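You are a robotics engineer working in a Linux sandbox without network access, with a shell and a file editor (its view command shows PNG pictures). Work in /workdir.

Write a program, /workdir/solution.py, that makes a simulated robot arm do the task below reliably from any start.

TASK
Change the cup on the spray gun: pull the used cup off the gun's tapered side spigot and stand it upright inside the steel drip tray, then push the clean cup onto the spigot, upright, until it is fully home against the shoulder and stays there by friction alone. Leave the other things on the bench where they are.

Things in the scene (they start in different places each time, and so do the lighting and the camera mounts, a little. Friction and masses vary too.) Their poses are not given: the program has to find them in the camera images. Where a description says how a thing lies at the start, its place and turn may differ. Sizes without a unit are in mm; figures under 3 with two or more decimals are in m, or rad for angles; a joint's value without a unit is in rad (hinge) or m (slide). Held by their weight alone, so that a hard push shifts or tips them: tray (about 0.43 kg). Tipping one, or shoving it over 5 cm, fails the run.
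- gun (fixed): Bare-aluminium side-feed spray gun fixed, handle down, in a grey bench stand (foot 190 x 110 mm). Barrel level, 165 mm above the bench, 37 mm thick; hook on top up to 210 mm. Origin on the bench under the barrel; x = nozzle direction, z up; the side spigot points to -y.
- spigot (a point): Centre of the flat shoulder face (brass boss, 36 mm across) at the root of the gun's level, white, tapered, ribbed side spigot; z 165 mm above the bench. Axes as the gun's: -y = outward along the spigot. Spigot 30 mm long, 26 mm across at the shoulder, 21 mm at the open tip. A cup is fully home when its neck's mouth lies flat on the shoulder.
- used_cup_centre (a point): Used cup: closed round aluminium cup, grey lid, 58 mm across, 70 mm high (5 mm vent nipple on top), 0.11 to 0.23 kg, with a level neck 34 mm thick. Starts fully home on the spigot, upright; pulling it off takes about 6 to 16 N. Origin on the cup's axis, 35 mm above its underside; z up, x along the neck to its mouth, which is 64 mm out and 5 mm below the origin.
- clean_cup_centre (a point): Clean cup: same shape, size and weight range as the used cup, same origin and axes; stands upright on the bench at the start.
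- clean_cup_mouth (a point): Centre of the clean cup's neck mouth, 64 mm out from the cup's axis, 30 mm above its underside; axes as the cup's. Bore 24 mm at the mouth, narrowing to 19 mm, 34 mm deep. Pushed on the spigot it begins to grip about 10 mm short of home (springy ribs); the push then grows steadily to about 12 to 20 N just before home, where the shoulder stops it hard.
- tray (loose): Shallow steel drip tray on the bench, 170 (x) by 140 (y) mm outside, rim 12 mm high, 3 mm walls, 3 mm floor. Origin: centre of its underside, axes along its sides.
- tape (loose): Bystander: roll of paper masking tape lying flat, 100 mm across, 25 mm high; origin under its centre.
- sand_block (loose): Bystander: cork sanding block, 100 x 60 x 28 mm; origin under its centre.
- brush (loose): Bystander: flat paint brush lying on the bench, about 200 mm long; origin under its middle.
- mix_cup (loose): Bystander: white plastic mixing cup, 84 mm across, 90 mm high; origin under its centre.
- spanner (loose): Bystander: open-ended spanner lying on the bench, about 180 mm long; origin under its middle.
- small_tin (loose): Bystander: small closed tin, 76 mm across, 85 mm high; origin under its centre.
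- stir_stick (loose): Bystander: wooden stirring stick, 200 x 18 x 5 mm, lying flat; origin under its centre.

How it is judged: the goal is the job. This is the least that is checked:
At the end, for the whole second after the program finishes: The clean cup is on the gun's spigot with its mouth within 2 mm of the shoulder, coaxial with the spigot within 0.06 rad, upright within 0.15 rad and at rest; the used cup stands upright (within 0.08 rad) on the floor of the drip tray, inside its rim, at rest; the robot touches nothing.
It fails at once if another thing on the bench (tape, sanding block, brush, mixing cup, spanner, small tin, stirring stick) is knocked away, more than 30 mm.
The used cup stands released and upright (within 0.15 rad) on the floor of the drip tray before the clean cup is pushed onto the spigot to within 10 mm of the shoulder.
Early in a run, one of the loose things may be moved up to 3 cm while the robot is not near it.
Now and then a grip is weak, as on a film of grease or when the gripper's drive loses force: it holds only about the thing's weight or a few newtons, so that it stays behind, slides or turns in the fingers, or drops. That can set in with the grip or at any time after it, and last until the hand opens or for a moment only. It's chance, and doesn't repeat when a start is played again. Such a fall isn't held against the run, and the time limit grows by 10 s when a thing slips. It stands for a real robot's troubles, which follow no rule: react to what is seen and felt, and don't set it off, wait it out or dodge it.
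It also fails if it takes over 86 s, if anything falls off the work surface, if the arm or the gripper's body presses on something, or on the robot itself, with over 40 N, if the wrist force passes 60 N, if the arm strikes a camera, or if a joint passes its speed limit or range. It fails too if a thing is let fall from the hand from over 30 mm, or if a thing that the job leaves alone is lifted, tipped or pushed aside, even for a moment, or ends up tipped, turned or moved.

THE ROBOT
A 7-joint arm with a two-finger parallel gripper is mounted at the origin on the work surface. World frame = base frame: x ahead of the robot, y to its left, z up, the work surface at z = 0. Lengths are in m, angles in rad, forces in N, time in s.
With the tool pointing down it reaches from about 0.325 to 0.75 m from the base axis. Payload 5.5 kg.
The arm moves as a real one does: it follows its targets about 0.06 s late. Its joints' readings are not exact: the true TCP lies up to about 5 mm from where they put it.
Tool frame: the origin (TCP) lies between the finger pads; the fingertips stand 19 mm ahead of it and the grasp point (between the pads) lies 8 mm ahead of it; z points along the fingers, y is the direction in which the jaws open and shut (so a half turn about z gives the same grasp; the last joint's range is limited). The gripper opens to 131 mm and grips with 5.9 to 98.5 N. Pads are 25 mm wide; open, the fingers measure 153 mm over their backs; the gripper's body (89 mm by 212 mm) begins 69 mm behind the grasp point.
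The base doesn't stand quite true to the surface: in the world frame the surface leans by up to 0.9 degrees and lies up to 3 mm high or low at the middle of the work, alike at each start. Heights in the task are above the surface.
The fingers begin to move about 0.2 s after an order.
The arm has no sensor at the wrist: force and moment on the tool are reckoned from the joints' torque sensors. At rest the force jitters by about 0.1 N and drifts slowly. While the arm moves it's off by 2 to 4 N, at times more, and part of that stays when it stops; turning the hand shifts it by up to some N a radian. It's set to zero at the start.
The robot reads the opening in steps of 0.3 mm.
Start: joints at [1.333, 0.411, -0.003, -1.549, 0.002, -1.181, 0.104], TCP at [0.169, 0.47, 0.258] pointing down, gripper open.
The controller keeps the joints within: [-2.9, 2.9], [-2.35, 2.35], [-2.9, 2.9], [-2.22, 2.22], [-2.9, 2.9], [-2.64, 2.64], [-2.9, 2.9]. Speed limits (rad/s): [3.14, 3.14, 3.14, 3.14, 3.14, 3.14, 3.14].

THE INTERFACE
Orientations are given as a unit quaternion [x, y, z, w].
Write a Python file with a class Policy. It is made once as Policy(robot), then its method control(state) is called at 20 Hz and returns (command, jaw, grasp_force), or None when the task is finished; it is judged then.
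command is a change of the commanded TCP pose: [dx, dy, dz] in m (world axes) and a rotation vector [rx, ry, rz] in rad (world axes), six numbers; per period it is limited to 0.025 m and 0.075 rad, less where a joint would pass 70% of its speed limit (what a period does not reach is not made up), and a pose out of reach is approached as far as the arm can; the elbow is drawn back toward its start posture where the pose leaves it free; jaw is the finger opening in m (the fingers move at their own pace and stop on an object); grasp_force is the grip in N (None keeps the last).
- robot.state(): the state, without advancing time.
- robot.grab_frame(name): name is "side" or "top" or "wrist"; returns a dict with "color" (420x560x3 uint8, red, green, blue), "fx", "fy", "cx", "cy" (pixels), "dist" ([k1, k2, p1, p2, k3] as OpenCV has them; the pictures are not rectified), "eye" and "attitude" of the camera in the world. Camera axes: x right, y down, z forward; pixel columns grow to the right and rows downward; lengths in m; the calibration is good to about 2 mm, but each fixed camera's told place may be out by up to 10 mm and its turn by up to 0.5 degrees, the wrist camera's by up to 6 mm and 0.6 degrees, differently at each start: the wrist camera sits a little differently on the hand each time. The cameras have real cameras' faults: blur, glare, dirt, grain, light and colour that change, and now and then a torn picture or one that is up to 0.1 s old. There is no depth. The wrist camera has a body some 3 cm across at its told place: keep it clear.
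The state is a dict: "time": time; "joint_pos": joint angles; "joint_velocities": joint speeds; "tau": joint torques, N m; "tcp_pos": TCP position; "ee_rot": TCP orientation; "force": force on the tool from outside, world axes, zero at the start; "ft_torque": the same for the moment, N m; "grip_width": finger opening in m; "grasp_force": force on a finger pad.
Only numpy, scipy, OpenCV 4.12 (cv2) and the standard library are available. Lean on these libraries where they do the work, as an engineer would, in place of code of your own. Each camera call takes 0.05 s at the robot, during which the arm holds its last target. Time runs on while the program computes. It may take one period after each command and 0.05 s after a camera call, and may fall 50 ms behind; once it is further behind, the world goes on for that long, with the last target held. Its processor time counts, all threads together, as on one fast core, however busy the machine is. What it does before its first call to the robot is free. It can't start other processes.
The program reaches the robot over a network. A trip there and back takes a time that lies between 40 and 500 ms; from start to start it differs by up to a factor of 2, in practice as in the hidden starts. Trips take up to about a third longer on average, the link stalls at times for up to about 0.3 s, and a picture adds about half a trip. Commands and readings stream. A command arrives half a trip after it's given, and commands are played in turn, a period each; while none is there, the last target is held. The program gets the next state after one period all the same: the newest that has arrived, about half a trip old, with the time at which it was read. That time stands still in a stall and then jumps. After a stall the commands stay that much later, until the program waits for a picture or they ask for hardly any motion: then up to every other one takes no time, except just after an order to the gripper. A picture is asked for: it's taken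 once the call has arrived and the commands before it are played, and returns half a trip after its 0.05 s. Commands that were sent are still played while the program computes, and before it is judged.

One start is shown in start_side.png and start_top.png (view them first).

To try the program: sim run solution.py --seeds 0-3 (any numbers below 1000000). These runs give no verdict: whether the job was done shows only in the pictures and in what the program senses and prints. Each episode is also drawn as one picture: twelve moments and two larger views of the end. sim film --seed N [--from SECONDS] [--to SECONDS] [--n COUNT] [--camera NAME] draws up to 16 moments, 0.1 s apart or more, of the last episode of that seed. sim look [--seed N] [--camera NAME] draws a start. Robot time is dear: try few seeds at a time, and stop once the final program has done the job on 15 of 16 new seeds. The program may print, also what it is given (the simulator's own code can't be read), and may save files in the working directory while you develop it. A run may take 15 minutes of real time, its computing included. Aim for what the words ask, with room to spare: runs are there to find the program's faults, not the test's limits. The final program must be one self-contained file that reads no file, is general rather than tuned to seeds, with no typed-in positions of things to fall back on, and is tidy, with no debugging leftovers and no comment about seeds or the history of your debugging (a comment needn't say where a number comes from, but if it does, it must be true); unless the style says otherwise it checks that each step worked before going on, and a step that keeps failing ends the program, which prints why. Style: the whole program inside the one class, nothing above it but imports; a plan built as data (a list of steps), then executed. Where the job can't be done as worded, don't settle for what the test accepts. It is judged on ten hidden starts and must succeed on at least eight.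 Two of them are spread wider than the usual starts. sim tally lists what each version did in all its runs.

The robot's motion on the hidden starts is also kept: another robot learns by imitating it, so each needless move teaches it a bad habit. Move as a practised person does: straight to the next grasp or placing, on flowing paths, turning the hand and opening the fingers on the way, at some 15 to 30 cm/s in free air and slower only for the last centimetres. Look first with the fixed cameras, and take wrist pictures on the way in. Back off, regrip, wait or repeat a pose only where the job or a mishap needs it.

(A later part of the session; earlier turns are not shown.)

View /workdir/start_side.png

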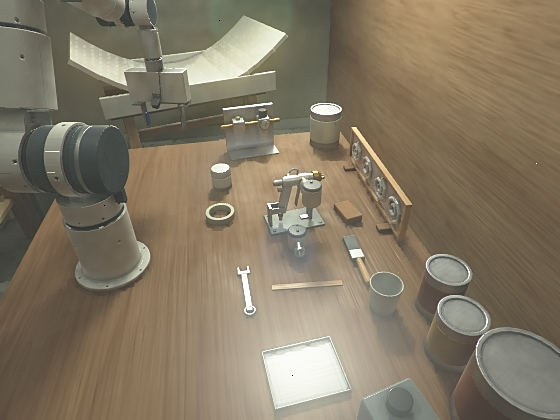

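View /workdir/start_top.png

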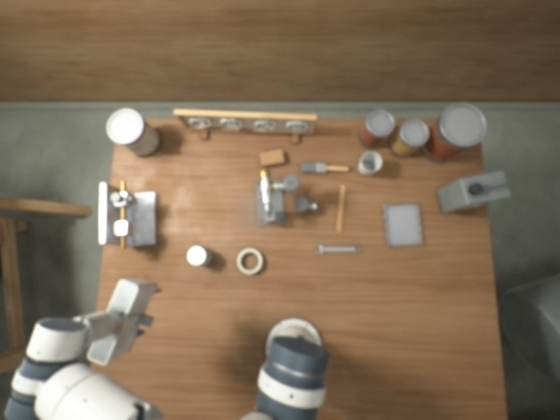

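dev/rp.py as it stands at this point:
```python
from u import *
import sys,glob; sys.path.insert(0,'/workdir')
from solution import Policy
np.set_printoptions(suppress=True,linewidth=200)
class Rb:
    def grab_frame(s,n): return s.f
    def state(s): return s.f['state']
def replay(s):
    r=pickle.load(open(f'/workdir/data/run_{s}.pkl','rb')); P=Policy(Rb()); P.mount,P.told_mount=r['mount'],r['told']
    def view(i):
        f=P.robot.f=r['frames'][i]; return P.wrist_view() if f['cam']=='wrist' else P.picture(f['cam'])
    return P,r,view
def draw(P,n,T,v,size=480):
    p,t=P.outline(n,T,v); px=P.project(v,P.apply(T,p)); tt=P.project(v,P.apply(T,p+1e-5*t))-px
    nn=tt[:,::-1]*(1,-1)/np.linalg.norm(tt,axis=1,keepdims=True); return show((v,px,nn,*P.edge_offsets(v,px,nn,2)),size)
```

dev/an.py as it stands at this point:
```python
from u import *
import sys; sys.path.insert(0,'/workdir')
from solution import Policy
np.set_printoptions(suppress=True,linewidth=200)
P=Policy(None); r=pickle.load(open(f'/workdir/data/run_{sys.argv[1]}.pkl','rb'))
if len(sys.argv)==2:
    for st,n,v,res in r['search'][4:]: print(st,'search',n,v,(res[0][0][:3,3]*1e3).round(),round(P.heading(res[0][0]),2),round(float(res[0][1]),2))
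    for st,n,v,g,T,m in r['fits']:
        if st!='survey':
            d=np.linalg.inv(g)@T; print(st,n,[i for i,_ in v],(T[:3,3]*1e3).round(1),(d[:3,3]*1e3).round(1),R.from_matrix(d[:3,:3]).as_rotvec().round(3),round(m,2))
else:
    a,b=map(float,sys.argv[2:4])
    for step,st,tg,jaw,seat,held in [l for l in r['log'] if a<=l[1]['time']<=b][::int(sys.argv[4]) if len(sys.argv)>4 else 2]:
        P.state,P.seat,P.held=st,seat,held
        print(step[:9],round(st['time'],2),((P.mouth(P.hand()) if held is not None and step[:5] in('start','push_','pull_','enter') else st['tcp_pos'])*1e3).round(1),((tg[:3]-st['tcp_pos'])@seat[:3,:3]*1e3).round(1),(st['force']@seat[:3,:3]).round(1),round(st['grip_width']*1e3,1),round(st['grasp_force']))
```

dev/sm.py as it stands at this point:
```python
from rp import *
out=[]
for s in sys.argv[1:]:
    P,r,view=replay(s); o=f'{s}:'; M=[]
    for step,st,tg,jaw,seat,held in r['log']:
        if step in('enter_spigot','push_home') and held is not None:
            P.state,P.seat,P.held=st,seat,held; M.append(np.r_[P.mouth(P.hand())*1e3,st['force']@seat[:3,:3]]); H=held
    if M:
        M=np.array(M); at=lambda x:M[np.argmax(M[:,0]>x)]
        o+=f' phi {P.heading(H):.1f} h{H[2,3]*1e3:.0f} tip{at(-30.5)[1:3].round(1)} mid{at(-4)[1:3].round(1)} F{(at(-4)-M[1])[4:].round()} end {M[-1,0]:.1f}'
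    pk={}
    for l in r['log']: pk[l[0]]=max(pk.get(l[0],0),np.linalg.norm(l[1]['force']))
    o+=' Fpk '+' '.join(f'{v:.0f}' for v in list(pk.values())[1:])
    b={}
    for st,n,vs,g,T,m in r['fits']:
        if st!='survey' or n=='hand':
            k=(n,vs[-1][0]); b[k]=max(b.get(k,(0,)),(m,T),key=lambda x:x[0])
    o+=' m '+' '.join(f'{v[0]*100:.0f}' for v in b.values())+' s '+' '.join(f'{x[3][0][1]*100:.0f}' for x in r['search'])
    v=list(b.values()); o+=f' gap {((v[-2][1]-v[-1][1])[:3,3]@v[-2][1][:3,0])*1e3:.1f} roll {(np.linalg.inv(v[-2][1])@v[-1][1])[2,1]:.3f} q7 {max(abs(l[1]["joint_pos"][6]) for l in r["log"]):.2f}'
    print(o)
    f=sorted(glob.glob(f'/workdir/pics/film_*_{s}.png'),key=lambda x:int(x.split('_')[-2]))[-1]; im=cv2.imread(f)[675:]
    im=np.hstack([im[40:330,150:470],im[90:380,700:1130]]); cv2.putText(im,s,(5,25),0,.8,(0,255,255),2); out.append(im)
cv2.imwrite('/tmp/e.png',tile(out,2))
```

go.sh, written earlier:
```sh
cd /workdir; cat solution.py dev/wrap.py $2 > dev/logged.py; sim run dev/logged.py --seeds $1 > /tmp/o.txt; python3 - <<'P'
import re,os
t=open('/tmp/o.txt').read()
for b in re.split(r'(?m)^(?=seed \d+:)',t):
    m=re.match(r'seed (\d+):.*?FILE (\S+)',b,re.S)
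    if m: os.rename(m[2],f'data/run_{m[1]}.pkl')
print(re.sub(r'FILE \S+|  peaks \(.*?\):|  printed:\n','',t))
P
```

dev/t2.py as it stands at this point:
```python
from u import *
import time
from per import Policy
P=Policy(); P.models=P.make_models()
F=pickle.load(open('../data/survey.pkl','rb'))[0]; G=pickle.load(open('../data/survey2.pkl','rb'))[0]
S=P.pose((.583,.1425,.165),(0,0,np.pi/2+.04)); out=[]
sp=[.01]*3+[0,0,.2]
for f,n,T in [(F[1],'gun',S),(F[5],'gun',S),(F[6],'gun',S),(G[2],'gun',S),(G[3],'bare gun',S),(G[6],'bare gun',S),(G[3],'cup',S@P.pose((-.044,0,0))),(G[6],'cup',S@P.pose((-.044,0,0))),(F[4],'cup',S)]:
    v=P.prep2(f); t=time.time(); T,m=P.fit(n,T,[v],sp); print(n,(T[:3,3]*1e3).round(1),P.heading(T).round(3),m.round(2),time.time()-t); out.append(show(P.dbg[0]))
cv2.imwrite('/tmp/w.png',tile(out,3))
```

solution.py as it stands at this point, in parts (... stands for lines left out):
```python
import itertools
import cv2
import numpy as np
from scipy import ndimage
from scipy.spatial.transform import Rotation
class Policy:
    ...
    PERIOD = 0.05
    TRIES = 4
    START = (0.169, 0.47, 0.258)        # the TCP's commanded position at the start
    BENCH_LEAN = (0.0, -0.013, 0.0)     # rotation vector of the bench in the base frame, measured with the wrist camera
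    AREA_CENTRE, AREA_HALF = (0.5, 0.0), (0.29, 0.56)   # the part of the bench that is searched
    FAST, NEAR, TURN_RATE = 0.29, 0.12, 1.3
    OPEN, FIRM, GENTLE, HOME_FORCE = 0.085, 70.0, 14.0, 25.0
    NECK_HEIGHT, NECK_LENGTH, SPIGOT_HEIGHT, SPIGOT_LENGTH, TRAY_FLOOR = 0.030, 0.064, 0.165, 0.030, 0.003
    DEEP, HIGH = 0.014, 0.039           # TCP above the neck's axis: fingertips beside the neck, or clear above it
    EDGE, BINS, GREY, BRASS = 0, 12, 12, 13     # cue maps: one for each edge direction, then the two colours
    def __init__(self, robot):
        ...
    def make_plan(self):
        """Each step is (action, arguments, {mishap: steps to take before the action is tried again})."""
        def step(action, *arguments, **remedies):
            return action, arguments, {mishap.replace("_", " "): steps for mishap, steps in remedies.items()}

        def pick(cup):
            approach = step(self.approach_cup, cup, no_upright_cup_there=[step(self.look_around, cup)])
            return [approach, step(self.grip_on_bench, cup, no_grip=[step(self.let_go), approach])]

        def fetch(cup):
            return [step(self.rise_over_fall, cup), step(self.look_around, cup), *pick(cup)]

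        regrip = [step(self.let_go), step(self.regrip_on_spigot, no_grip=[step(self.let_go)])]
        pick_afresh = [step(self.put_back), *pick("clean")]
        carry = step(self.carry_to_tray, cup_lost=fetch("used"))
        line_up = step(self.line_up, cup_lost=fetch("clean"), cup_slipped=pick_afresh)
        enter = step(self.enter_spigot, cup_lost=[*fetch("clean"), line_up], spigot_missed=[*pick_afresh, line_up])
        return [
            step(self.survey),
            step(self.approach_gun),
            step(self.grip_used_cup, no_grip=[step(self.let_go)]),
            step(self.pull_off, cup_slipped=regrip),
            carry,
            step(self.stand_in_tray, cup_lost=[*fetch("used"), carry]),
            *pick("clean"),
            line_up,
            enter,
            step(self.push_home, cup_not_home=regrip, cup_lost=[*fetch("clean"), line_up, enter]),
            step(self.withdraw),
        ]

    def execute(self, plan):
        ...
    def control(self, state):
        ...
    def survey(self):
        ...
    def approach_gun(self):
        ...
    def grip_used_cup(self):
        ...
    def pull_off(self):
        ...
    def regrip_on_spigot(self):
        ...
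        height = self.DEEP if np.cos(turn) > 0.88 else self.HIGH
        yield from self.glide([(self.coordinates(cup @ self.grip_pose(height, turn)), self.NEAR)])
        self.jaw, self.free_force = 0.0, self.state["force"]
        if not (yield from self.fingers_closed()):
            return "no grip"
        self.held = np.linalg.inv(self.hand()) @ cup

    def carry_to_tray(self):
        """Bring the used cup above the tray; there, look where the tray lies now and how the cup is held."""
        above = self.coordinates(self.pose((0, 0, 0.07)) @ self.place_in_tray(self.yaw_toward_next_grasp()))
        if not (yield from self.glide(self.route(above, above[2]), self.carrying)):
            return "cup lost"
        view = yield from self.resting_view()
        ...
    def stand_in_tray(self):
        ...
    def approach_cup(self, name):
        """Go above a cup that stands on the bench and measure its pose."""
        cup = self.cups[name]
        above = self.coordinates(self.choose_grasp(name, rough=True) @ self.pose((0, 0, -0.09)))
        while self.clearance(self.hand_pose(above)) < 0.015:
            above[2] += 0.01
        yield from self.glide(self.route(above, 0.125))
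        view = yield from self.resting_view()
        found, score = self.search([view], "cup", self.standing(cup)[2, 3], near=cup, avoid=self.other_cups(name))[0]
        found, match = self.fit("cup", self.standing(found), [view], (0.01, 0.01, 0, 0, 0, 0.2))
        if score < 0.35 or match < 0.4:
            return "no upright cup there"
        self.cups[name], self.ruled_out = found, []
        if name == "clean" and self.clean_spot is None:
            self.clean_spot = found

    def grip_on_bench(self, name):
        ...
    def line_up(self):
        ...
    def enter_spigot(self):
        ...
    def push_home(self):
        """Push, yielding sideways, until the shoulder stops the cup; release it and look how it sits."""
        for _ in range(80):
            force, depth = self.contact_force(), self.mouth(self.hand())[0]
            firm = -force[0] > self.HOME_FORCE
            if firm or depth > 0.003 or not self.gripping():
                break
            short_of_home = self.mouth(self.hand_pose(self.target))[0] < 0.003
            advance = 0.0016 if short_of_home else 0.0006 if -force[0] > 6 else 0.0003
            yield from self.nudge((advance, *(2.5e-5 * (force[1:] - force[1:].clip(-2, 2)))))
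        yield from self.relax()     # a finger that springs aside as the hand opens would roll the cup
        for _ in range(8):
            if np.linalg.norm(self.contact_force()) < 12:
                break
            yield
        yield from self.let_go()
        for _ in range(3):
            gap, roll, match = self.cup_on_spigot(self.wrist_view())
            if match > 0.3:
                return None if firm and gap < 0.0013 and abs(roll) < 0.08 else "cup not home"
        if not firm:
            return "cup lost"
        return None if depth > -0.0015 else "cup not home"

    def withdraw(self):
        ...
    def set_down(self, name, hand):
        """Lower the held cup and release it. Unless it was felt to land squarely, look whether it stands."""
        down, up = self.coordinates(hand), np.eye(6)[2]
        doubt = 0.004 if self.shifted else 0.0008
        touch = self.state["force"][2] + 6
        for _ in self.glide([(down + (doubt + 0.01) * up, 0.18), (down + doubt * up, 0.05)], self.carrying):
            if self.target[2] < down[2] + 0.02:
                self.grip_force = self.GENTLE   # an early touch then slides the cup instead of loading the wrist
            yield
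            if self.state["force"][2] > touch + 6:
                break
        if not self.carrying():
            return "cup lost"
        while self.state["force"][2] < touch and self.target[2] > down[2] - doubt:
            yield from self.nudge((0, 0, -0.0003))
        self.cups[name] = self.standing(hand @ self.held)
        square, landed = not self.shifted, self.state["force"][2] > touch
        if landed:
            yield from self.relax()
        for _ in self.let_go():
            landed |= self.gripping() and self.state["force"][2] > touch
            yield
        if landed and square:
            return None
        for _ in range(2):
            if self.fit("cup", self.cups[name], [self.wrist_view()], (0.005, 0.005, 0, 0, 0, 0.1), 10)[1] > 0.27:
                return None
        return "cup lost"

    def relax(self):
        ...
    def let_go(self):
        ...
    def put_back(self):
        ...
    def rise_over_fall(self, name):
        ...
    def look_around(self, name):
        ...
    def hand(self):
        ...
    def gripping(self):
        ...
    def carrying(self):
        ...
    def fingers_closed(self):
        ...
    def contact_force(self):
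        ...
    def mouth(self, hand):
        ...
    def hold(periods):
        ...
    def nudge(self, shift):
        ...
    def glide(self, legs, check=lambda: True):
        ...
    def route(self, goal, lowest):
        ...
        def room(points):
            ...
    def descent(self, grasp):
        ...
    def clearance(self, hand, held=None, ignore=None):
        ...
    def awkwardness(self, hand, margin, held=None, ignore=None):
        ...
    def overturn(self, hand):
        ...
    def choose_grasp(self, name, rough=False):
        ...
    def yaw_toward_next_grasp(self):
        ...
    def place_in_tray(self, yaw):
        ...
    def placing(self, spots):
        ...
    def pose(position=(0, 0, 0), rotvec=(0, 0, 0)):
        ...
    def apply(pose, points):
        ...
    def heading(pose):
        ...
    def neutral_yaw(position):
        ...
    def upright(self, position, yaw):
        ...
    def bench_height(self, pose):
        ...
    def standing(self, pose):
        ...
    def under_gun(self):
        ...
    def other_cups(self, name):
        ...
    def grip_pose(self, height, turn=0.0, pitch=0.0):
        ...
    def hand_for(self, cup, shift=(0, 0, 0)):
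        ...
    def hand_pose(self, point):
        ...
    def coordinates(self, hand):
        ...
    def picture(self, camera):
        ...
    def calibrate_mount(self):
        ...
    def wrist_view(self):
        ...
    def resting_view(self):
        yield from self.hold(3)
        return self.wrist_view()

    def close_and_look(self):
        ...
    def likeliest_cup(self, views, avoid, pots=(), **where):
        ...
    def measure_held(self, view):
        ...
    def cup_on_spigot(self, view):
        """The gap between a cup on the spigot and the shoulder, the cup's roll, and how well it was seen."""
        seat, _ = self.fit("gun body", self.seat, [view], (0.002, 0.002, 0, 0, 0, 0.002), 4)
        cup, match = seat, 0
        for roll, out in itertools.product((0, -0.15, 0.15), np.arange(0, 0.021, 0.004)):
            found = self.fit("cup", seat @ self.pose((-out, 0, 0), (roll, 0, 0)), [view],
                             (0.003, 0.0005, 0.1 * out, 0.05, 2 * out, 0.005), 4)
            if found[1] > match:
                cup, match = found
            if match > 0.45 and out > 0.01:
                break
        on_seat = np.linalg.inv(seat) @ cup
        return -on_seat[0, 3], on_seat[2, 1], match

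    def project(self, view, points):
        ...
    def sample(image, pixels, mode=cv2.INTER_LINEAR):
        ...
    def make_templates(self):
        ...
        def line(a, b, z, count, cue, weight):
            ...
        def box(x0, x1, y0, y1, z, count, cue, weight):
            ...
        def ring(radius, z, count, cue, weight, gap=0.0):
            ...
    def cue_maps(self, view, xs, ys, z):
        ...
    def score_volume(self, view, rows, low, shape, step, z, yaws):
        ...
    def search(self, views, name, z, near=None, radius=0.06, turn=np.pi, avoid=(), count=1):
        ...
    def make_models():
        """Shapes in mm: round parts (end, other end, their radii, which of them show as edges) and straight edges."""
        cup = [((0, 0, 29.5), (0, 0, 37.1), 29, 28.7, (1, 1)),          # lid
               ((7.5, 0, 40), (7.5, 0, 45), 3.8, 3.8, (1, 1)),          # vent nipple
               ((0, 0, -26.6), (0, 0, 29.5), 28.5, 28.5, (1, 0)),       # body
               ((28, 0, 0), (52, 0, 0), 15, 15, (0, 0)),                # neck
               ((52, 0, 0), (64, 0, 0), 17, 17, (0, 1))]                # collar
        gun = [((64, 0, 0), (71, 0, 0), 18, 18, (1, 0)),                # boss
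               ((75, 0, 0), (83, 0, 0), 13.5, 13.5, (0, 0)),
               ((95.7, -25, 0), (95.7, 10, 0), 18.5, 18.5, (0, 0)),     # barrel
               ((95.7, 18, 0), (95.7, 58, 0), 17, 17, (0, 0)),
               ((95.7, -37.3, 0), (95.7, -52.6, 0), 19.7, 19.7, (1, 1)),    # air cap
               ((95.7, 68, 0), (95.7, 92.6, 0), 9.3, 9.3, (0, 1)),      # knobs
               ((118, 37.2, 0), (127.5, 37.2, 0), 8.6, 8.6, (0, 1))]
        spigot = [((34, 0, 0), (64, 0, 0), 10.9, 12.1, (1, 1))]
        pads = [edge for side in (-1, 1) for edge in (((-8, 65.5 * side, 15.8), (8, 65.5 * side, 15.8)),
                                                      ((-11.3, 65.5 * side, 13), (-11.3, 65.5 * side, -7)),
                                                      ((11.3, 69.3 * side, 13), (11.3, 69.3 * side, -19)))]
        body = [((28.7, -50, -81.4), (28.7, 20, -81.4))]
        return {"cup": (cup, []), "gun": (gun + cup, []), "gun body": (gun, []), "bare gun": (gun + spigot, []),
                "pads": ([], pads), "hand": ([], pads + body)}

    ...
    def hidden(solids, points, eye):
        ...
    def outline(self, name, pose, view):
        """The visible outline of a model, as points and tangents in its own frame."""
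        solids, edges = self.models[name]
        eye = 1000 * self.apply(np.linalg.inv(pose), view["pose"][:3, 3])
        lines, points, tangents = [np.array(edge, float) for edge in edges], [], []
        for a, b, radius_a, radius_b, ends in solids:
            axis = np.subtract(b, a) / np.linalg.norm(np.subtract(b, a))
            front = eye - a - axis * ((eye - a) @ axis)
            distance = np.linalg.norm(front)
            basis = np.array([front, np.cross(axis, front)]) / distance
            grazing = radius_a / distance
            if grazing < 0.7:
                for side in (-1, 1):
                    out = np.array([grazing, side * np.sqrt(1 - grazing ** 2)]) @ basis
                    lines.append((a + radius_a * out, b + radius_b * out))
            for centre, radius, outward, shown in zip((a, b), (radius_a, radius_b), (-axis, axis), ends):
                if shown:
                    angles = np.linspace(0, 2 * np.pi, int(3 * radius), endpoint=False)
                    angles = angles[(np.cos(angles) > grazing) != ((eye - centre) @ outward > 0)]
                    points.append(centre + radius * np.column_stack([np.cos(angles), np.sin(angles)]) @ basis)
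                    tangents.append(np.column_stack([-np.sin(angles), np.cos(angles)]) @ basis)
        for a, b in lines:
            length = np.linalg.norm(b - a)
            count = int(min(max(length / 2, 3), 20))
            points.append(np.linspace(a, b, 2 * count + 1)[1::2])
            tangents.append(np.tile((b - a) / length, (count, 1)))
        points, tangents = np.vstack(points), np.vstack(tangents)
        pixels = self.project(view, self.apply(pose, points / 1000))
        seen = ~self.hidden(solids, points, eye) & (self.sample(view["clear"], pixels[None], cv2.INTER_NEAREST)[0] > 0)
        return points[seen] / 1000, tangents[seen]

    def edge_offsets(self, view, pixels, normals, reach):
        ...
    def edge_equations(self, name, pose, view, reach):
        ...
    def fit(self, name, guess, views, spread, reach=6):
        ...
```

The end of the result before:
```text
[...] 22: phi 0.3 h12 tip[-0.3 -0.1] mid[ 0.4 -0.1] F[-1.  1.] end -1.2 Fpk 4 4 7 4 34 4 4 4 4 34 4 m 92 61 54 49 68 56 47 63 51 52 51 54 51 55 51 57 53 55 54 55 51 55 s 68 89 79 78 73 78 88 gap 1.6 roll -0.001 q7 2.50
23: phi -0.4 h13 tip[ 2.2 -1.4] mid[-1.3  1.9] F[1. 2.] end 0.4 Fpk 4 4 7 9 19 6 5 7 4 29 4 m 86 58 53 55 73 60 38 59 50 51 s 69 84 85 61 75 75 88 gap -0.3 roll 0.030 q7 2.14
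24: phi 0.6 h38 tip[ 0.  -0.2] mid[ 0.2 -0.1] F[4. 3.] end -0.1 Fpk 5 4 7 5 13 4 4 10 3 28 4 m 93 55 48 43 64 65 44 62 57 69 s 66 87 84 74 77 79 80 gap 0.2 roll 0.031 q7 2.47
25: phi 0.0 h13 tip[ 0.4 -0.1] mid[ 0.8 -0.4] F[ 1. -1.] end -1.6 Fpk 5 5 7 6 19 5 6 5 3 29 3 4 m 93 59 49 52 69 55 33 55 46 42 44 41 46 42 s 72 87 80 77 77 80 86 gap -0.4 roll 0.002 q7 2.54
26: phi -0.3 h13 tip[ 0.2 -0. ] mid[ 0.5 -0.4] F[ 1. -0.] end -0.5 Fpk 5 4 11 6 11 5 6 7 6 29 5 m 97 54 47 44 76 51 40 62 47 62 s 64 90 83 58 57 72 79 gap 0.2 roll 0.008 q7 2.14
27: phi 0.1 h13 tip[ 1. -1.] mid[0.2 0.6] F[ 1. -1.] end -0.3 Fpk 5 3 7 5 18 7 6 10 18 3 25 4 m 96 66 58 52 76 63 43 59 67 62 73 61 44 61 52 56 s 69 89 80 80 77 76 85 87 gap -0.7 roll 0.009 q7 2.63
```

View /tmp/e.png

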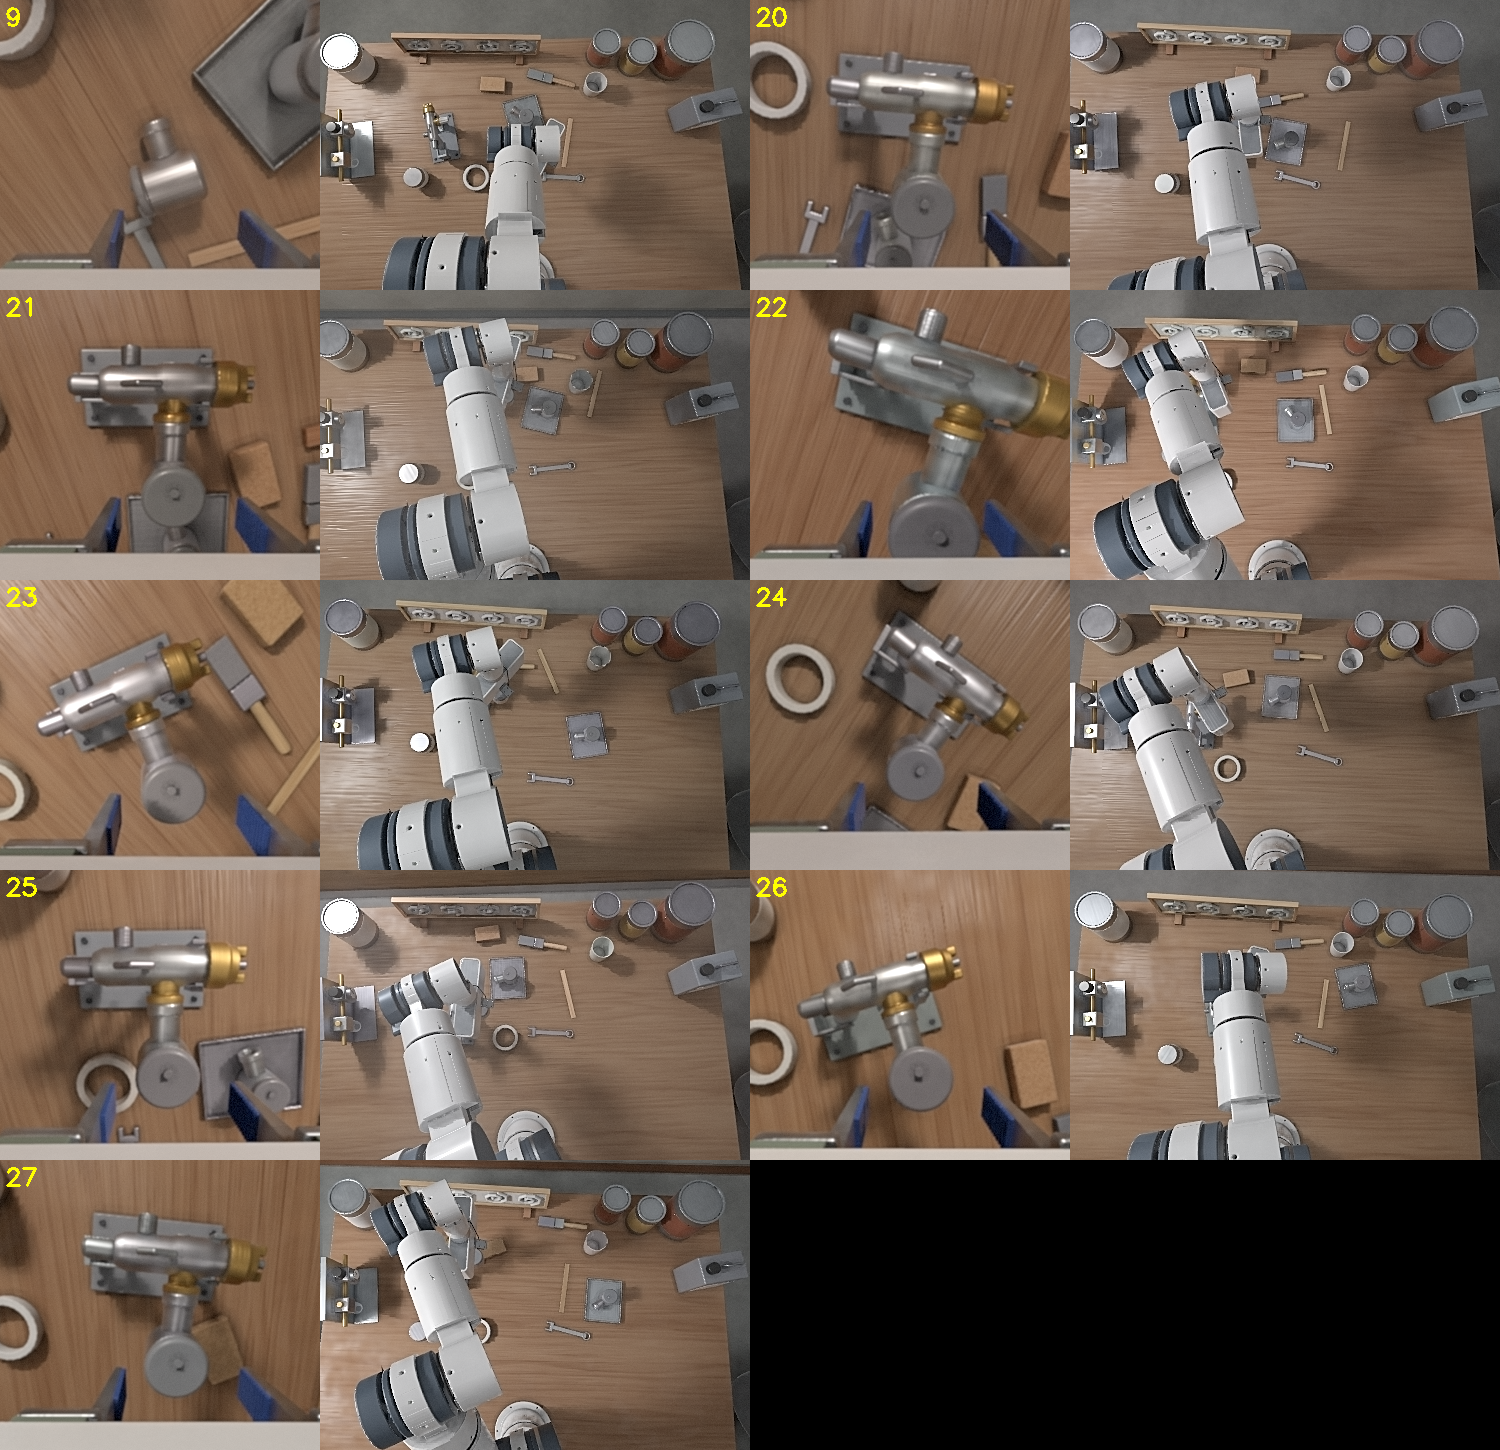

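```bash
cd /workdir; cat /tmp/h.py - > /tmp/ed2.py <<'E'
rep('''                    angles = angles[(np.cos(angles) > grazing) != ((eye - centre) @ outward > 0)]
''','''                    far_side = shown == 1 and (eye - centre) @ outward > 0
                    angles = angles[(np.cos(angles) > grazing) != far_side]
''')
open('solution.py','w').write(t)
E
python3 /tmp/ed2.py; cat > dev/an7.py <<'E'
from rp import *
C=[]
for s in '0 1 2 4 6 11 3 8 12 17 19 20 21 22 23 24 25 26 27'.split():
    P,r,view=replay(s); C.append((r['log'][-1][4],view(len(r['frames'])-1)))
base=P.models['cup'][0]
for e in ((0,1),(0,2),(2,2)):
    P.models['cup']=(base[:-1]+[(*base[-1][:4],e)],[]); A=[]
    for P.seat,v in C: A.append(P.cup_on_spigot(v))
    A=np.array(A); print(e,(A[:,0]*1e3).round(1),abs(A[:,1]).max().round(3),A[:,2].min().round(2))
E
OPENBLAS_NUM_THREADS=1 python3 dev/an7.py;  python3 dev/an.py 27 | grep -E '^(line_up|put_b|grip_on)'; python3 dev/an.py 23 | grep -E '^(line_up|grip_|push_home gun)' | awk 'NR<6||/gun/'; python3 dev/an.py 23 15.0 17.4 3; python3 dev/an.py 22 8.5 9.4
```

```text
(0, 1) [ 1.9 -0.3 -0.8 -0.9 -0.5 -0.8  0.6 -0.6 -0.3  0.6 -1.  -1.1  1.2  1.6 -0.3  0.2 -0.4  0.2 -0.7] 0.039 0.42
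(0, 2) [ 0.   0.2 -0.1  0.   0.1 -0.4  0.2 -0.   0.   0.6 -0.5 -0.7  0.5  0.1 -0.1  0.2  0.1  0.2 -0.2] 0.039 0.48
(2, 2) [ 0.   0.2 -0.2 -0.1  0.1 -0.3  0.1  0.  -0.   0.6 -0.4 -0.7  0.4  0.1 -0.1  0.2  0.1  0.2 -0.2] 0.039 0.45
grip_on_bench cup [7] [716.1 -87.4  35.5] [-0.9  1.  -0. ] [ 0.    -0.    -0.008] 0.63
line_up bare gun [8] [613.6 182.7 169.2] [ 0.2 -0.6 -0. ] [ 0.     0.    -0.002] 0.43
line_up cup [8] [609.  140.5 170.1] [-0.7  0.2  0. ] [ 0.    -0.     0.032] 0.48
line_up cup [8] [608.6 140.8 167.3] [-0.5  0.6 -2.8] [-0.011  0.067  0.001] 0.59
put_back cup [9] [716.6 -87.2  86.1] [ 0.  -0.4  0. ] [-0.     0.     0.006] 0.65
put_back cup [9] [716.9 -87.   84.6] [-0.1 -0.7 -1.5] [-0.    -0.001  0.006] 0.67
put_back cup [10] [718.4 -86.2  35.6] [-2.2 -1.3  0. ] [ 0.     0.    -0.003] 0.62
grip_on_bench cup [12] [718.  -86.3  35.6] [-0.7  1.2  0. ] [ 0.     0.    -0.005] 0.61
line_up bare gun [13] [613.4 182.7 169.2] [-0.   0.2  0. ] [-0.     0.    -0.001] 0.44
line_up cup [13] [609.6 141.9 171.5] [-0.   0.6  0. ] [ 0.    -0.     0.001] 0.57
line_up cup [13] [609.7 142.  172.4] [0.1 0.5 0.9] [-0.013 -0.011  0.009] 0.61
grip_used_cup gun [3, 4] [563.4  83.4 169.1] [-0.1 -0.2 -0.3] [-0.  0. -0.] 0.53
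grip_on_bench cup [7] [562.2  49.3  34.1] [-0.2  0.  -0. ] [-0.    -0.     0.001] 0.6
line_up bare gun [8] [564.4  83.1 169.2] [ 0. -1.  0.] [-0.     0.    -0.001] 0.38
line_up cup [8] [551.1  44.6 168.7] [-0.1  0.6  0. ] [ 0.     0.    -0.002] 0.59
line_up cup [8] [551.3  44.6 168.9] [-0.   0.5  0.2] [-0.005 -0.002  0.001] 0.59
push_home gun body [9] [563.8  82.9 169.1] [-0.4  0.5  0. ] [ 0.  0. -0.] 0.5
line_up 15.02 [550.5  40.6 182.5] [ 1.6 -0.3 -1. ] [-0.3 -2.2 -3.2] 57.0 70
enter_spi 15.35 [-41.6   0.4   0.2] [ 0.9  1.  -0.1] [ 0.6 -1.7 -2.6] 57.0 70
enter_spi 15.51 [-41.6   0.3  -0.1] [4.5 0.9 0. ] [ 0.1 -1.4 -2.4] 57.3 43
enter_spi 15.65 [-37.1   0.7  -0.5] [3.6 0.4 0.7] [ 0.8 -0.5 -2.8] 57.6 34
enter_spi 15.81 [-34.2   1.5  -0.9] [ 4.3 -0.8  1.3] [ 0.1  0.  -3.2] 57.6 33
enter_spi 15.96 [-31.5   2.4  -1.5] [ 5.2 -2.5  2.3] [-0.7  0.6 -3. ] 57.6 33
enter_spi 16.1 [-27.5   0.8  -0.3] [ 4.8 -0.9  1.2] [ 0.  -1.1 -3.6] 57.6 34
push_home 16.27 [-23.5  -0.3   0.4] [5.2 0.2 0.5] [-0.  -1.2 -3.1] 57.6 33
push_home 16.41 [-20.6  -0.7   0.6] [7.1 0.5 0.2] [-0.7 -0.6 -3.1] 57.6 33
push_home 16.56 [-16.6  -1.6   1.4] [ 7.9  1.2 -0.5] [-0.9 -0.9 -3.1] 57.6 33
push_home 16.71 [-10.4  -1.4   2.2] [ 6.5  1.1 -1.2] [-0.6  0.1 -4.4] 57.6 33
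push_home 16.86 [-6.1 -1.3  2.6] [ 7.   1.1 -1.7] [-3.7 -0.9 -3.9] 57.0 70
push_home 17.01 [-1.6 -1.2  1.6] [ 6.3  1.  -0.8] [-5.5 -0.6  0.4] 57.0 70
push_home 17.17 [ 0.5 -1.2  1.2] [ 5.9  0.8 -0.4] [-13.   -0.    3.1] 57.0 70
push_home 17.31 [ 0.5 -1.1  1. ] [ 7.7  0.8 -0.1] [-16.9  -0.9   3. ] 57.0 70
stand_in_ 8.51 [542.  -80.9  67.3] [ -1.   -1.3 -14.2] [ 0.4  4.1 -3.1] 57.6 14
stand_in_ 8.61 [543.6 -81.5  57.1] [-0.3  0.2 -6. ] [-0.3  1.9 -2.8] 57.6 14
stand_in_ 8.72 [543.4 -81.4  51.7] [-0.5 -0.  -0.9] [-0.1  2.4 -1.8] 57.6 14
stand_in_ 8.82 [544.1 -81.5  50.7] [-0.3  0.6 -0.5] [0.7 3.3 0.5] 57.6 14
stand_in_ 8.88 [544.3 -81.4  50.5] [-0.2  0.4 -0.3] [1.5 3.5 6.9] 57.6 14
stand_in_ 9.01 [544.5 -81.5  50.3] [0.1 0.2 0.3] [ 2.6  4.2 15.4] 57.6 14
stand_in_ 9.11 [544.6 -81.6  50. ] [0.2 0.3 0.5] [ 3.6  5.8 22.9] 57.6 14
stand_in_ 9.2 [544.7 -81.6  50. ] [0.2 0.4 0.5] [ 4.5  8.5 28. ] 57.6 14
stand_in_ 9.31 [544.7 -81.6  49.7] [0.2 0.4 0.9] [ 5.4  7.4 32.7] 57.6 14
stand_in_ 9.4 [543.  -81.   46.7] [-0.6 -1.3  3.8] [ 0.3  2.5 -0.8] 68.9 0
```

```bash
cd /workdir; cat > dev/an8.py <<'E'
from rp import *
C=[]
for s in '0 1 2 4 6 11 20 21 22 23 24 25 26 27'.split():
    P,r,view=replay(s); seen=set()
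    for st,n,vs,g,T,m in r['fits']:
        if n=='cup' and st in('carry_to_tray','line_up') and st not in seen: seen.add(st); C.append((s+st[0],view(vs[0][0]),g))
base=P.models['cup'][0]
cv2.imwrite('/tmp/w.png',np.hstack([draw(P,'cup',f[4],view(f[2][0][0]),470) for f in r['fits'] if f[0]=='line_up' and f[1]=='cup']))
for nm,mod in (('sil',base),('near',base[:-1]+[(*base[-1][:4],(0,2))]),('near+step',base[:-1]+[(*base[-1][:4],(2,2))])):
    P.models['cup']=(mod,[]); A=[]
    for s,v,g in C:
        G=np.linalg.inv(v['hand'])@g; T,m=P.fit('cup',g,[v],(.002,.002,0,0,0,.05),4); U,q=P.fit('cup',g,[v],(.005,.005,.01,*(0.2*abs(G[1,:2])),.05)); d=np.linalg.inv(g)@U
        A.append((m,q-m,np.linalg.norm(d[:3,3])*1e3,np.linalg.norm(d[:2,2]),(np.linalg.inv(g)@T)[0,3]*1e3))
    A=np.array(A); print(nm,A.mean(0).round(3),A.std(0).round(3)); [print('  ',C[i][0],A[i].round(2)) for i in np.argsort(-A[:,1])[:5]]
E
OPENBLAS_NUM_THREADS=1 python3 dev/an8.py; python3 dev/an.py 27 13.3 15.7 4
```

View /tmp/w.png

```text
sil [ 0.498  0.039  1.323  0.02  -0.034] [0.065 0.034 1.406 0.015 0.401]
   27l [ 0.48  0.11  2.89  0.07 -0.73]
   4c [0.53 0.11 2.99 0.03 0.32]
   1c [ 0.36  0.1   7.59  0.   -0.72]
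   22l [0.54 0.09 0.59 0.02 0.42]
   26l [0.54 0.08 0.64 0.03 0.24]
near [0.461 0.036 2.064 0.022 0.305] [0.061 0.045 1.655 0.014 0.585]
   27l [0.45 0.18 2.19 0.05 1.4 ]
   4c [0.42 0.13 3.33 0.03 0.39]
   26l [0.54 0.08 0.64 0.03 0.24]
   22l [0.5  0.08 3.17 0.02 1.05]
   21c [ 0.46  0.07  1.22  0.03 -0.64]
near+step [0.437 0.026 1.919 0.021 0.341] [0.05  0.043 1.482 0.015 0.579]
   27l [0.43 0.15 2.46 0.05 1.45]
   4c [0.39 0.12 3.53 0.03 0.2 ]
   1c [0.32 0.07 3.83 0.04 2.24]
   21c [ 0.42  0.07  0.9   0.03 -0.29]
   26l [0.48 0.07 0.74 0.02 0.24]
grip_on_b 13.43 [715.2 -85.8  48.6] [-0.3 -0.5  0.9] [ 3.6  1.3 -1.3] 57.3 70
line_up 13.63 [716.2 -85.8  49.6] [-0.4  0.4  8. ] [ 4.   1.1 -1.6] 57.3 70
line_up 13.83 [716.6 -85.5  50.7] [ 6.7  5.7 38.7] [ 4.   0.3 -2.2] 57.3 70
line_up 14.03 [712.6 -84.2  71.9] [40.5 26.6 42.2] [ 1.9 -0.6 -2.8] 57.3 70
line_up 14.23 [701.2 -56.9 109.6] [57.9 43.  24.4] [ 1.3  0.7 -2.2] 57.3 70
line_up 14.4 [680.2 -14.3 126. ] [61.6 47.5 27.8] [ 2.2 -2.1 -1.1] 57.3 70
line_up 14.62 [652.1  38.9 148.6] [54.9 42.7 24.3] [ 3.1 -0.8 -1.8] 57.3 70
line_up 14.83 [627.8  88.4 169.4] [40.5 27.  12.8] [ 2.4 -0.3 -1.9] 57.3 70
line_up 15.03 [611.3 128.6 184. ] [11.6  6.1 -1.4] [ 1.8  1.2 -0.6] 57.3 70
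line_up 15.22 [607.9 140.4 185.5] [ 0.5  1.1 -3. ] [-0.2  1.7 -0.5] 57.0 70
put_back 15.68 [607.7 141.4 182.1] [-4.3 -1.8 -1. ] [ 0.4  2.4 -1.7] 57.0 70
```

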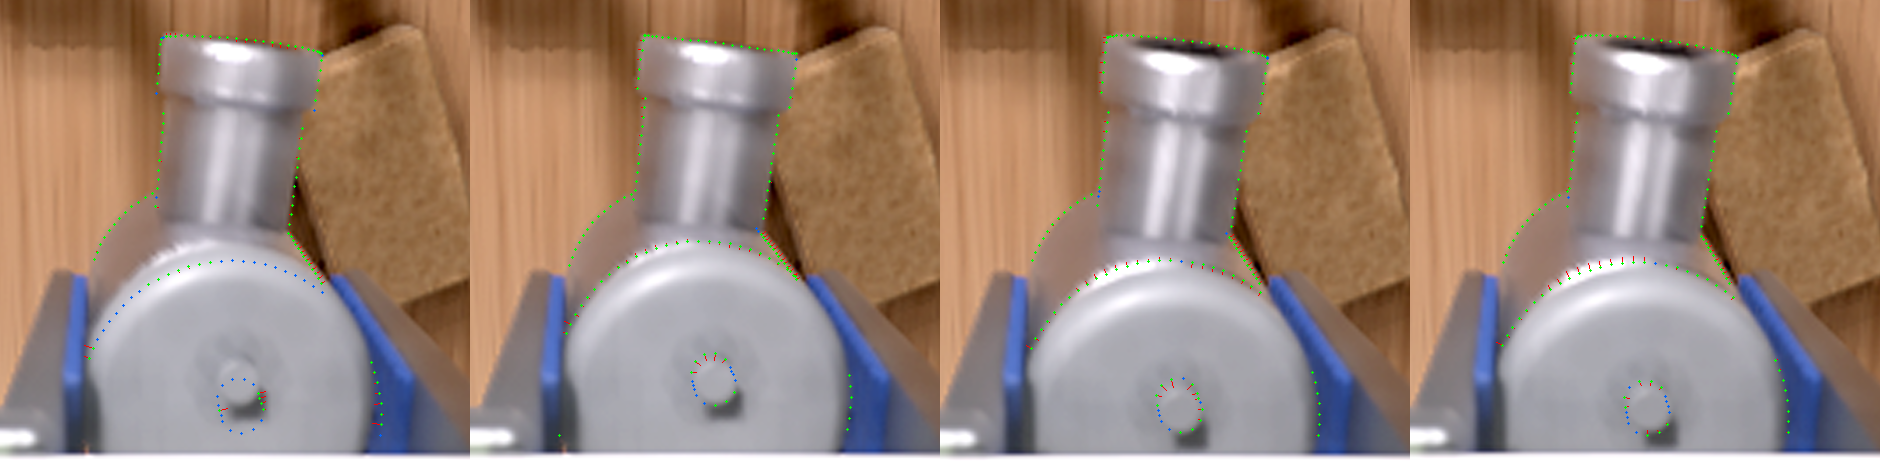

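```bash
cd /workdir; cat /tmp/h.py - > /tmp/ed2.py <<'E'
rep('''        """Shapes in mm: round parts (end, other end, their radii, which of them show as edges) and straight edges."""
''','''        """Shapes in mm, each a list of round parts and a list of straight edges.

        A round part is (end, other end, their radii, how their rims show: 0 not, 1 in outline, 2 by the near half).
        """
''')
rep('''        spigot = [(''','''        fitted_cup = [*cup[:-1], (*cup[-1][:4], (0, 2))]                # the boss hides the far half of its mouth
        spigot = [(''')
rep('''                "pads": ([], pads),''','''                "fitted cup": (fitted_cup, []), "pads": ([], pads),''')
rep('self.fit("cup", seat @ self.pose((-out','self.fit("fitted cup", seat @ self.pose((-out')
rep("gap < 0.0013","gap < 0.0014")
between("        square, landed = not","        if landed and square",'''        square, landed = not self.shifted, False
        for _ in self.let_go():
            pressing = self.gripping() and self.state["force"][2] > touch
            landed |= pressing
            yield from self.nudge((0, 0, 0.0005 * pressing))
''')
rep("< 0.48:","< 0.42:")
rep("score < 0.35 or match < 0.4:","score < 0.35 or match < 0.43:")
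rep('''        yield from self.hold(3)
        return self.wrist_view()
''','''        """A wrist picture after a move. If the arm fell well short of its target, go on from where it is."""
        yield from self.hold(3)
        view = self.wrist_view()
        reached = self.coordinates(self.hand())
        if np.linalg.norm((reached - self.target)[:3]) > 0.009 or abs((reached - self.target)[3]) > 0.06:
            self.target, self.sent = reached, self.hand_pose(reached)
        return view
''')
open('solution.py','w').write(t)
E
python3 /tmp/ed2.py
(cat dev/inj.py; echo "FAULTS={('push_home',1):(8,999,.0595),('stand_in_tray',1):(5,9,.064)}") > /tmp/i2.py
bash dev/go.sh 9 /tmp/i2.py; python3 dev/sm.py 9; sed -n 1,290p solution.py; awk 'length>120' solution.py
```

```text
seed 9: ran (22.47 s, 0.8 s of it while the program computed)
 {'wrist_N': 27.14, 'joint_speed': 0.31}
    push_home: cup not home (try 1 of 4)
     survey@0.0 approach_gun@0.8 grip_used_cup@3.2 pull_off@4.5 carry_to_tray@5.6 stand_in_tray@6.9 approach_cup@8.4 grip_on_bench@10.4 line_up@11.8 enter_spigot@14.7 push_home@15.6 let_go@17.1 regrip_on_spigot@17.1 push_home@18.4 withdraw@20.3
seed 9 drawn, picture: /workdir/pics/film_50_9.png
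1 run

9: phi -0.0 h13 tip[ 0.2 -0.1] mid[-0.1  0.1] F[2. 3.] end 1.2 Fpk 5 4 6 6 25 6 9 10 5 27 2 5 m 95 61 54 48 61 46 38 62 52 57 52 55 55 62 s 59 81 83 76 75 77 88 gap -0.1 roll 0.027 q7 1.34
import itertools

import cv2
import numpy as np
from scipy import ndimage
from scipy.spatial.transform import Rotation


class Policy:
    """Changes the cup on a spray gun.

    Poses are 4x4 matrices. A cup's frame lies on its axis at the height of its neck, x along the neck, z up.
    The gun is described by its seat: the frame of a cup that is fully home on the spigot.
    A step is a generator that yields once a period and returns None, or the name of what went wrong.
    """

    PERIOD = 0.05
    TRIES = 4
    START = (0.169, 0.47, 0.258)        # the TCP's commanded position at the start
    BENCH_LEAN = (0.0, -0.013, 0.0)     # rotation vector of the bench in the base frame, measured with the wrist camera
    AREA_CENTRE, AREA_HALF = (0.5, 0.0), (0.29, 0.56)   # the part of the bench that is searched
    FAST, NEAR, TURN_RATE = 0.29, 0.12, 1.3
    OPEN, FIRM, GENTLE, HOME_FORCE = 0.085, 70.0, 14.0, 25.0
    NECK_HEIGHT, NECK_LENGTH, SPIGOT_HEIGHT, SPIGOT_LENGTH, TRAY_FLOOR = 0.030, 0.064, 0.165, 0.030, 0.003
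    DEEP, HIGH = 0.014, 0.039           # TCP above the neck's axis: fingertips beside the neck, or clear above it
    EDGE, BINS, GREY, BRASS = 0, 12, 12, 13     # cue maps: one for each edge direction, then the two colours

    def __init__(self, robot):
        self.robot = robot
        self.templates = self.make_templates()
        self.models = self.make_models()
        self.state = self.target = self.sent = self.free_force = self.last_felt = None
        self.stalled = False
        self.jaw, self.grip_force = 0.131, self.FIRM
        self.told_mount = self.mount = None     # the wrist camera in the hand's frame
        self.seat = self.tray = self.clean_spot = self.hover_view = None
        self.held, self.shifted = None, False   # the held cup in the hand's frame, and whether it has slipped there
        self.cups, self.pots, self.ruled_out = {}, [], []
        self.steps = self.execute(self.make_plan())

    # ---------------------------------------------------------------- the plan

    def make_plan(self):
        """Each step is (action, arguments, {mishap: steps to take before the action is tried again})."""
        def step(action, *arguments, **remedies):
            return action, arguments, {mishap.replace("_", " "): steps for mishap, steps in remedies.items()}

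        def pick(cup):
            approach = step(self.approach_cup, cup, no_upright_cup_there=[step(self.look_around, cup)])
            return [approach, step(self.grip_on_bench, cup, no_grip=[step(self.let_go), approach])]

        def fetch(cup):
            return [step(self.rise_over_fall, cup), step(self.look_around, cup), *pick(cup)]

        regrip = [step(self.let_go), step(self.regrip_on_spigot, no_grip=[step(self.let_go)])]
        pick_afresh = [step(self.put_back), *pick("clean")]
        carry = step(self.carry_to_tray, cup_lost=fetch("used"))
        line_up = step(self.line_up, cup_lost=fetch("clean"), cup_slipped=pick_afresh)
        enter = step(self.enter_spigot, cup_lost=[*fetch("clean"), line_up], spigot_missed=[*pick_afresh, line_up])
        return [
            step(self.survey),
            step(self.approach_gun),
            step(self.grip_used_cup, no_grip=[step(self.let_go)]),
            step(self.pull_off, cup_slipped=regrip),
            carry,
            step(self.stand_in_tray, cup_lost=[*fetch("used"), carry]),
            *pick("clean"),
            line_up,
            enter,
            step(self.push_home, cup_not_home=regrip, cup_lost=[*fetch("clean"), line_up, enter]),
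            step(self.withdraw),
        ]

    def execute(self, plan):
        for action, arguments, remedies in plan:
            for attempt in range(1, self.TRIES + 1):
                mishap = yield from action(*arguments)
                if mishap is None:
                    break
                print(f"{action.__name__}: {mishap} (try {attempt} of {self.TRIES})")
                if attempt == self.TRIES or not (yield from self.execute(remedies.get(mishap, []))):
                    print(f"Stopped at {action.__name__}: {mishap}.")
                    return False
        return True

    def control(self, state):
        self.stalled = self.state is not None and state["time"] <= self.state["time"]
        self.state = state
        if self.target is None:
            at_start = np.linalg.norm(state["tcp_pos"] - self.START) < 0.007
            self.target = np.r_[self.START if at_start else state["tcp_pos"], self.heading(self.hand()), 0, 0]
            self.sent = self.hand_pose(self.target)
        if self.gripping():
            self.last_felt = self.hand()
        if next(self.steps, "finished") == "finished":
            return None
        before, self.sent = self.sent, self.hand_pose(self.target)
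        turn = Rotation.from_matrix(self.sent[:3, :3] @ before[:3, :3].T).as_rotvec()
        return np.r_[self.sent[:3, 3] - before[:3, 3], turn], self.jaw, self.grip_force

    # ---------------------------------------------------------------- steps

    def survey(self):
        """Find everything with the fixed cameras, and the wrist camera's true mount from the finger pads."""
        views = [self.picture("top"), self.picture("side")]
        self.seat, gun_score = self.search(views, "gun", self.SPIGOT_HEIGHT)[0]
        self.tray, tray_score = self.search(views, "tray", 0, avoid=self.under_gun())[0]
        if min(gun_score, tray_score) < 0.42:
            return "gun or tray not seen"
        taken = [*self.under_gun(), (self.tray[:3, 3], 0.085)]
        pots = self.search(views, "pot", 0, avoid=taken, count=2)
        clean = self.cups["clean"] = self.likeliest_cup(views, taken, pots)[0]
        self.pots = [pot for pot, _ in pots if np.linalg.norm((clean - pot)[:2, 3]) > 0.055]
        if not self.calibrate_mount():
            return "finger pads not seen"
        self.jaw = self.OPEN
        yield

    def approach_gun(self):
        above = self.coordinates(self.seat @ self.grip_pose(0.093))
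        yield from self.glide(self.route(above, above[2]))
        view = yield from self.resting_view()
        seat, _ = self.search([view], "gun", self.SPIGOT_HEIGHT, near=self.seat, turn=0.3)[0]
        seat, match = self.fit("gun", seat, [view], (0.01, 0.01, 0.004, 0, 0, 0.1))
        if match < 0.33:
            return "gun not seen from the wrist"
        self.seat, self.hover_view = seat, view

    def grip_used_cup(self):
        yield from self.glide(self.descent(self.seat @ self.grip_pose(self.DEEP)))
        view = yield from self.close_and_look()
        seat, match = self.fit("gun", self.seat, [self.hover_view, view], (0.005, 0.005, 0.004, 0, 0, 0.05), 3)
        if match > 0.33:
            self.seat = seat
        if not (yield from self.fingers_closed()):
            return "no grip"
        self.held = np.linalg.inv(self.hand()) @ self.seat

    def pull_off(self):
        loose, clear = (self.coordinates(self.hand_for(self.seat, (-out, 0, 0))) for out in (0.014, 0.06))
        if not (yield from self.glide([(loose, 0.04), (clear, self.NEAR)], self.gripping)):
            gap, _, match = self.cup_on_spigot((yield from self.resting_view()))
            if match > 0.3 and (gap < 0.018 or not self.carrying()):
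                return "cup slipped"

    def regrip_on_spigot(self):
        gap, _, match = self.cup_on_spigot((yield from self.resting_view()))
        if match < 0.25:
            return "no cup seen on the spigot"
        cup = self.seat @ self.pose((-max(gap, 0), 0, 0))
        turn = self.heading(self.hand()) - self.heading(cup)
        height = self.DEEP if np.cos(turn) > 0.88 else self.HIGH
        yield from self.glide([(self.coordinates(cup @ self.grip_pose(height, turn)), self.NEAR)])
        self.jaw, self.free_force = 0.0, self.state["force"]
        if not (yield from self.fingers_closed()):
            return "no grip"
        self.held = np.linalg.inv(self.hand()) @ cup

    def carry_to_tray(self):
        """Bring the used cup above the tray; there, look where the tray lies now and how the cup is held."""
        above = self.coordinates(self.pose((0, 0, 0.07)) @ self.place_in_tray(self.yaw_toward_next_grasp()))
        if not (yield from self.glide(self.route(above, above[2]), self.carrying)):
            return "cup lost"
        view = yield from self.resting_view()
        self.measure_held(view)
        tray, score = self.search([view], "tray", self.bench_height(self.tray), near=self.tray, turn=0.5)[0]
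        if score < 0.3:
            return "tray not seen from the wrist"
        self.tray = tray

    def stand_in_tray(self):
        return (yield from self.set_down("used", self.place_in_tray(self.target[3])))

    def approach_cup(self, name):
        """Go above a cup that stands on the bench and measure its pose."""
        cup = self.cups[name]
        above = self.coordinates(self.choose_grasp(name, rough=True) @ self.pose((0, 0, -0.09)))
        while self.clearance(self.hand_pose(above)) < 0.015:
            above[2] += 0.01
        yield from self.glide(self.route(above, 0.125))
        view = yield from self.resting_view()
        found, score = self.search([view], "cup", self.standing(cup)[2, 3], near=cup, avoid=self.other_cups(name))[0]
        found, match = self.fit("cup", self.standing(found), [view], (0.01, 0.01, 0, 0, 0, 0.2))
        if score < 0.35 or match < 0.43:
            return "no upright cup there"
        self.cups[name], self.ruled_out = found, []
        if name == "clean" and self.clean_spot is None:
            self.clean_spot = found

    def grip_on_bench(self, name):
        yield from self.glide(self.descent(self.choose_grasp(name)))
        view = yield from self.close_and_look()
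        cup, match = self.fit("cup", self.cups[name], [view], (0.003, 0.003, 0, 0, 0, 0.05), 4)
        if match > 0.4:
            self.cups[name] = cup
        if not (yield from self.fingers_closed()):
            return "no grip"
        self.held = np.linalg.inv(self.hand()) @ self.cups.pop(name)
        self.held[1, 3] = 0     # the jaws centre a loose cup

    def line_up(self):
        """Carry the clean cup in front of the spigot and measure both in one picture."""
        staging, front = (self.coordinates(self.hand_for(self.seat, (-out, 0, 0))) for out in (0.062, 0.043))
        lifted = min(self.target[2] + 0.045, staging[2])
        if not (yield from self.glide([*self.route(staging, lifted), (front, self.NEAR)], self.carrying)):
            return "cup lost"
        for _ in range(2):
            view = yield from self.resting_view()
            seat, match = self.fit("bare gun", self.seat, [view], (0.001, 0.001, 0, 0, 0, 0.002), 4)
            if self.measure_held(view) and match > 0.3:
                self.seat = seat
                break
        if not self.carrying():
            return "cup lost"
        if self.shifted:
            return "cup slipped"

    def enter_spigot(self):
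        """Slide the neck over the spigot's tip; if the mouth butts on the tip, ease off and aim a little aside."""
        self.free_force = self.state["force"]
        for aim in np.array([(0, 0), (0, 2.2), (0, -2.2), (0, 4.4), (2, 1), (-2, 1)]) / 1000:
            if aim.any():
                yield from self.glide([(self.coordinates(self.hand_for(self.seat, (-0.036, *aim))), 0.04)])
                yield from self.hold(5)
            for _ in range(60):
                mouth = self.mouth(self.hand())
                if not self.carrying():
                    return "cup lost"
                if mouth[0] > 0.005 - self.SPIGOT_LENGTH:
                    return None
                if self.contact_force()[0] < -8:
                    break
                steer = 0.12 * (aim - mouth[1:]) * (mouth[0] < -0.001 - self.SPIGOT_LENGTH)
                yield from self.nudge((0.0012, *steer))
        yield from self.glide([(self.coordinates(self.hand_for(self.seat, (-0.05, 0, 0))), self.NEAR)])
        return "spigot missed"

    def push_home(self):
        """Push, yielding sideways, until the shoulder stops the cup; release it and look how it sits."""
        for _ in range(80):
            force, depth = self.contact_force(), self.mouth(self.hand())[0]
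            firm = -force[0] > self.HOME_FORCE
            if firm or depth > 0.003 or not self.gripping():
                break
            short_of_home = self.mouth(self.hand_pose(self.target))[0] < 0.003
            advance = 0.0016 if short_of_home else 0.0006 if -force[0] > 6 else 0.0003
            yield from self.nudge((advance, *(2.5e-5 * (force[1:] - force[1:].clip(-2, 2)))))
        yield from self.relax()     # a finger that springs aside as the hand opens would roll the cup
        for _ in range(8):
            if np.linalg.norm(self.contact_force()) < 12:
                break
            yield
        yield from self.let_go()
        for _ in range(3):
            gap, roll, match = self.cup_on_spigot(self.wrist_view())
            if match > 0.3:
                return None if firm and gap < 0.0014 and abs(roll) < 0.08 else "cup not home"
        if not firm:
            return "cup lost"
        return None if depth > -0.0015 else "cup not home"

    def withdraw(self):
        yield from self.glide([(self.coordinates(self.hand_pose(self.target) @ self.pose((0, 0, -0.075))), 0.2)])

    def set_down(self, name, hand):
        """Lower the held cup and release it. Unless it was felt to land squarely, look whether it stands."""
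        down, up = self.coordinates(hand), np.eye(6)[2]
        doubt = 0.004 if self.shifted else 0.0008
        touch = self.state["force"][2] + 6
        for _ in self.glide([(down + (doubt + 0.01) * up, 0.18), (down + doubt * up, 0.05)], self.carrying):
            if self.target[2] < down[2] + 0.02:
                self.grip_force = self.GENTLE   # an early touch then slides the cup instead of loading the wrist
            yield
            if self.state["force"][2] > touch + 6:
                break
        if not self.carrying():
            return "cup lost"
        while self.state["force"][2] < touch and self.target[2] > down[2] - doubt:
            yield from self.nudge((0, 0, -0.0003))
        self.cups[name] = self.standing(hand @ self.held)
        square, landed = not self.shifted, False
        for _ in self.let_go():
            pressing = self.gripping() and self.state["force"][2] > touch
            landed |= pressing
            yield from self.nudge((0, 0, 0.0005 * pressing))
        if landed and square:
            return None
        for _ in range(2):
            if self.fit("cup", self.cups[name], [self.wrist_view()], (0.005, 0.005, 0, 0, 0, 0.1), 10)[1] > 0.27:
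                return None
```

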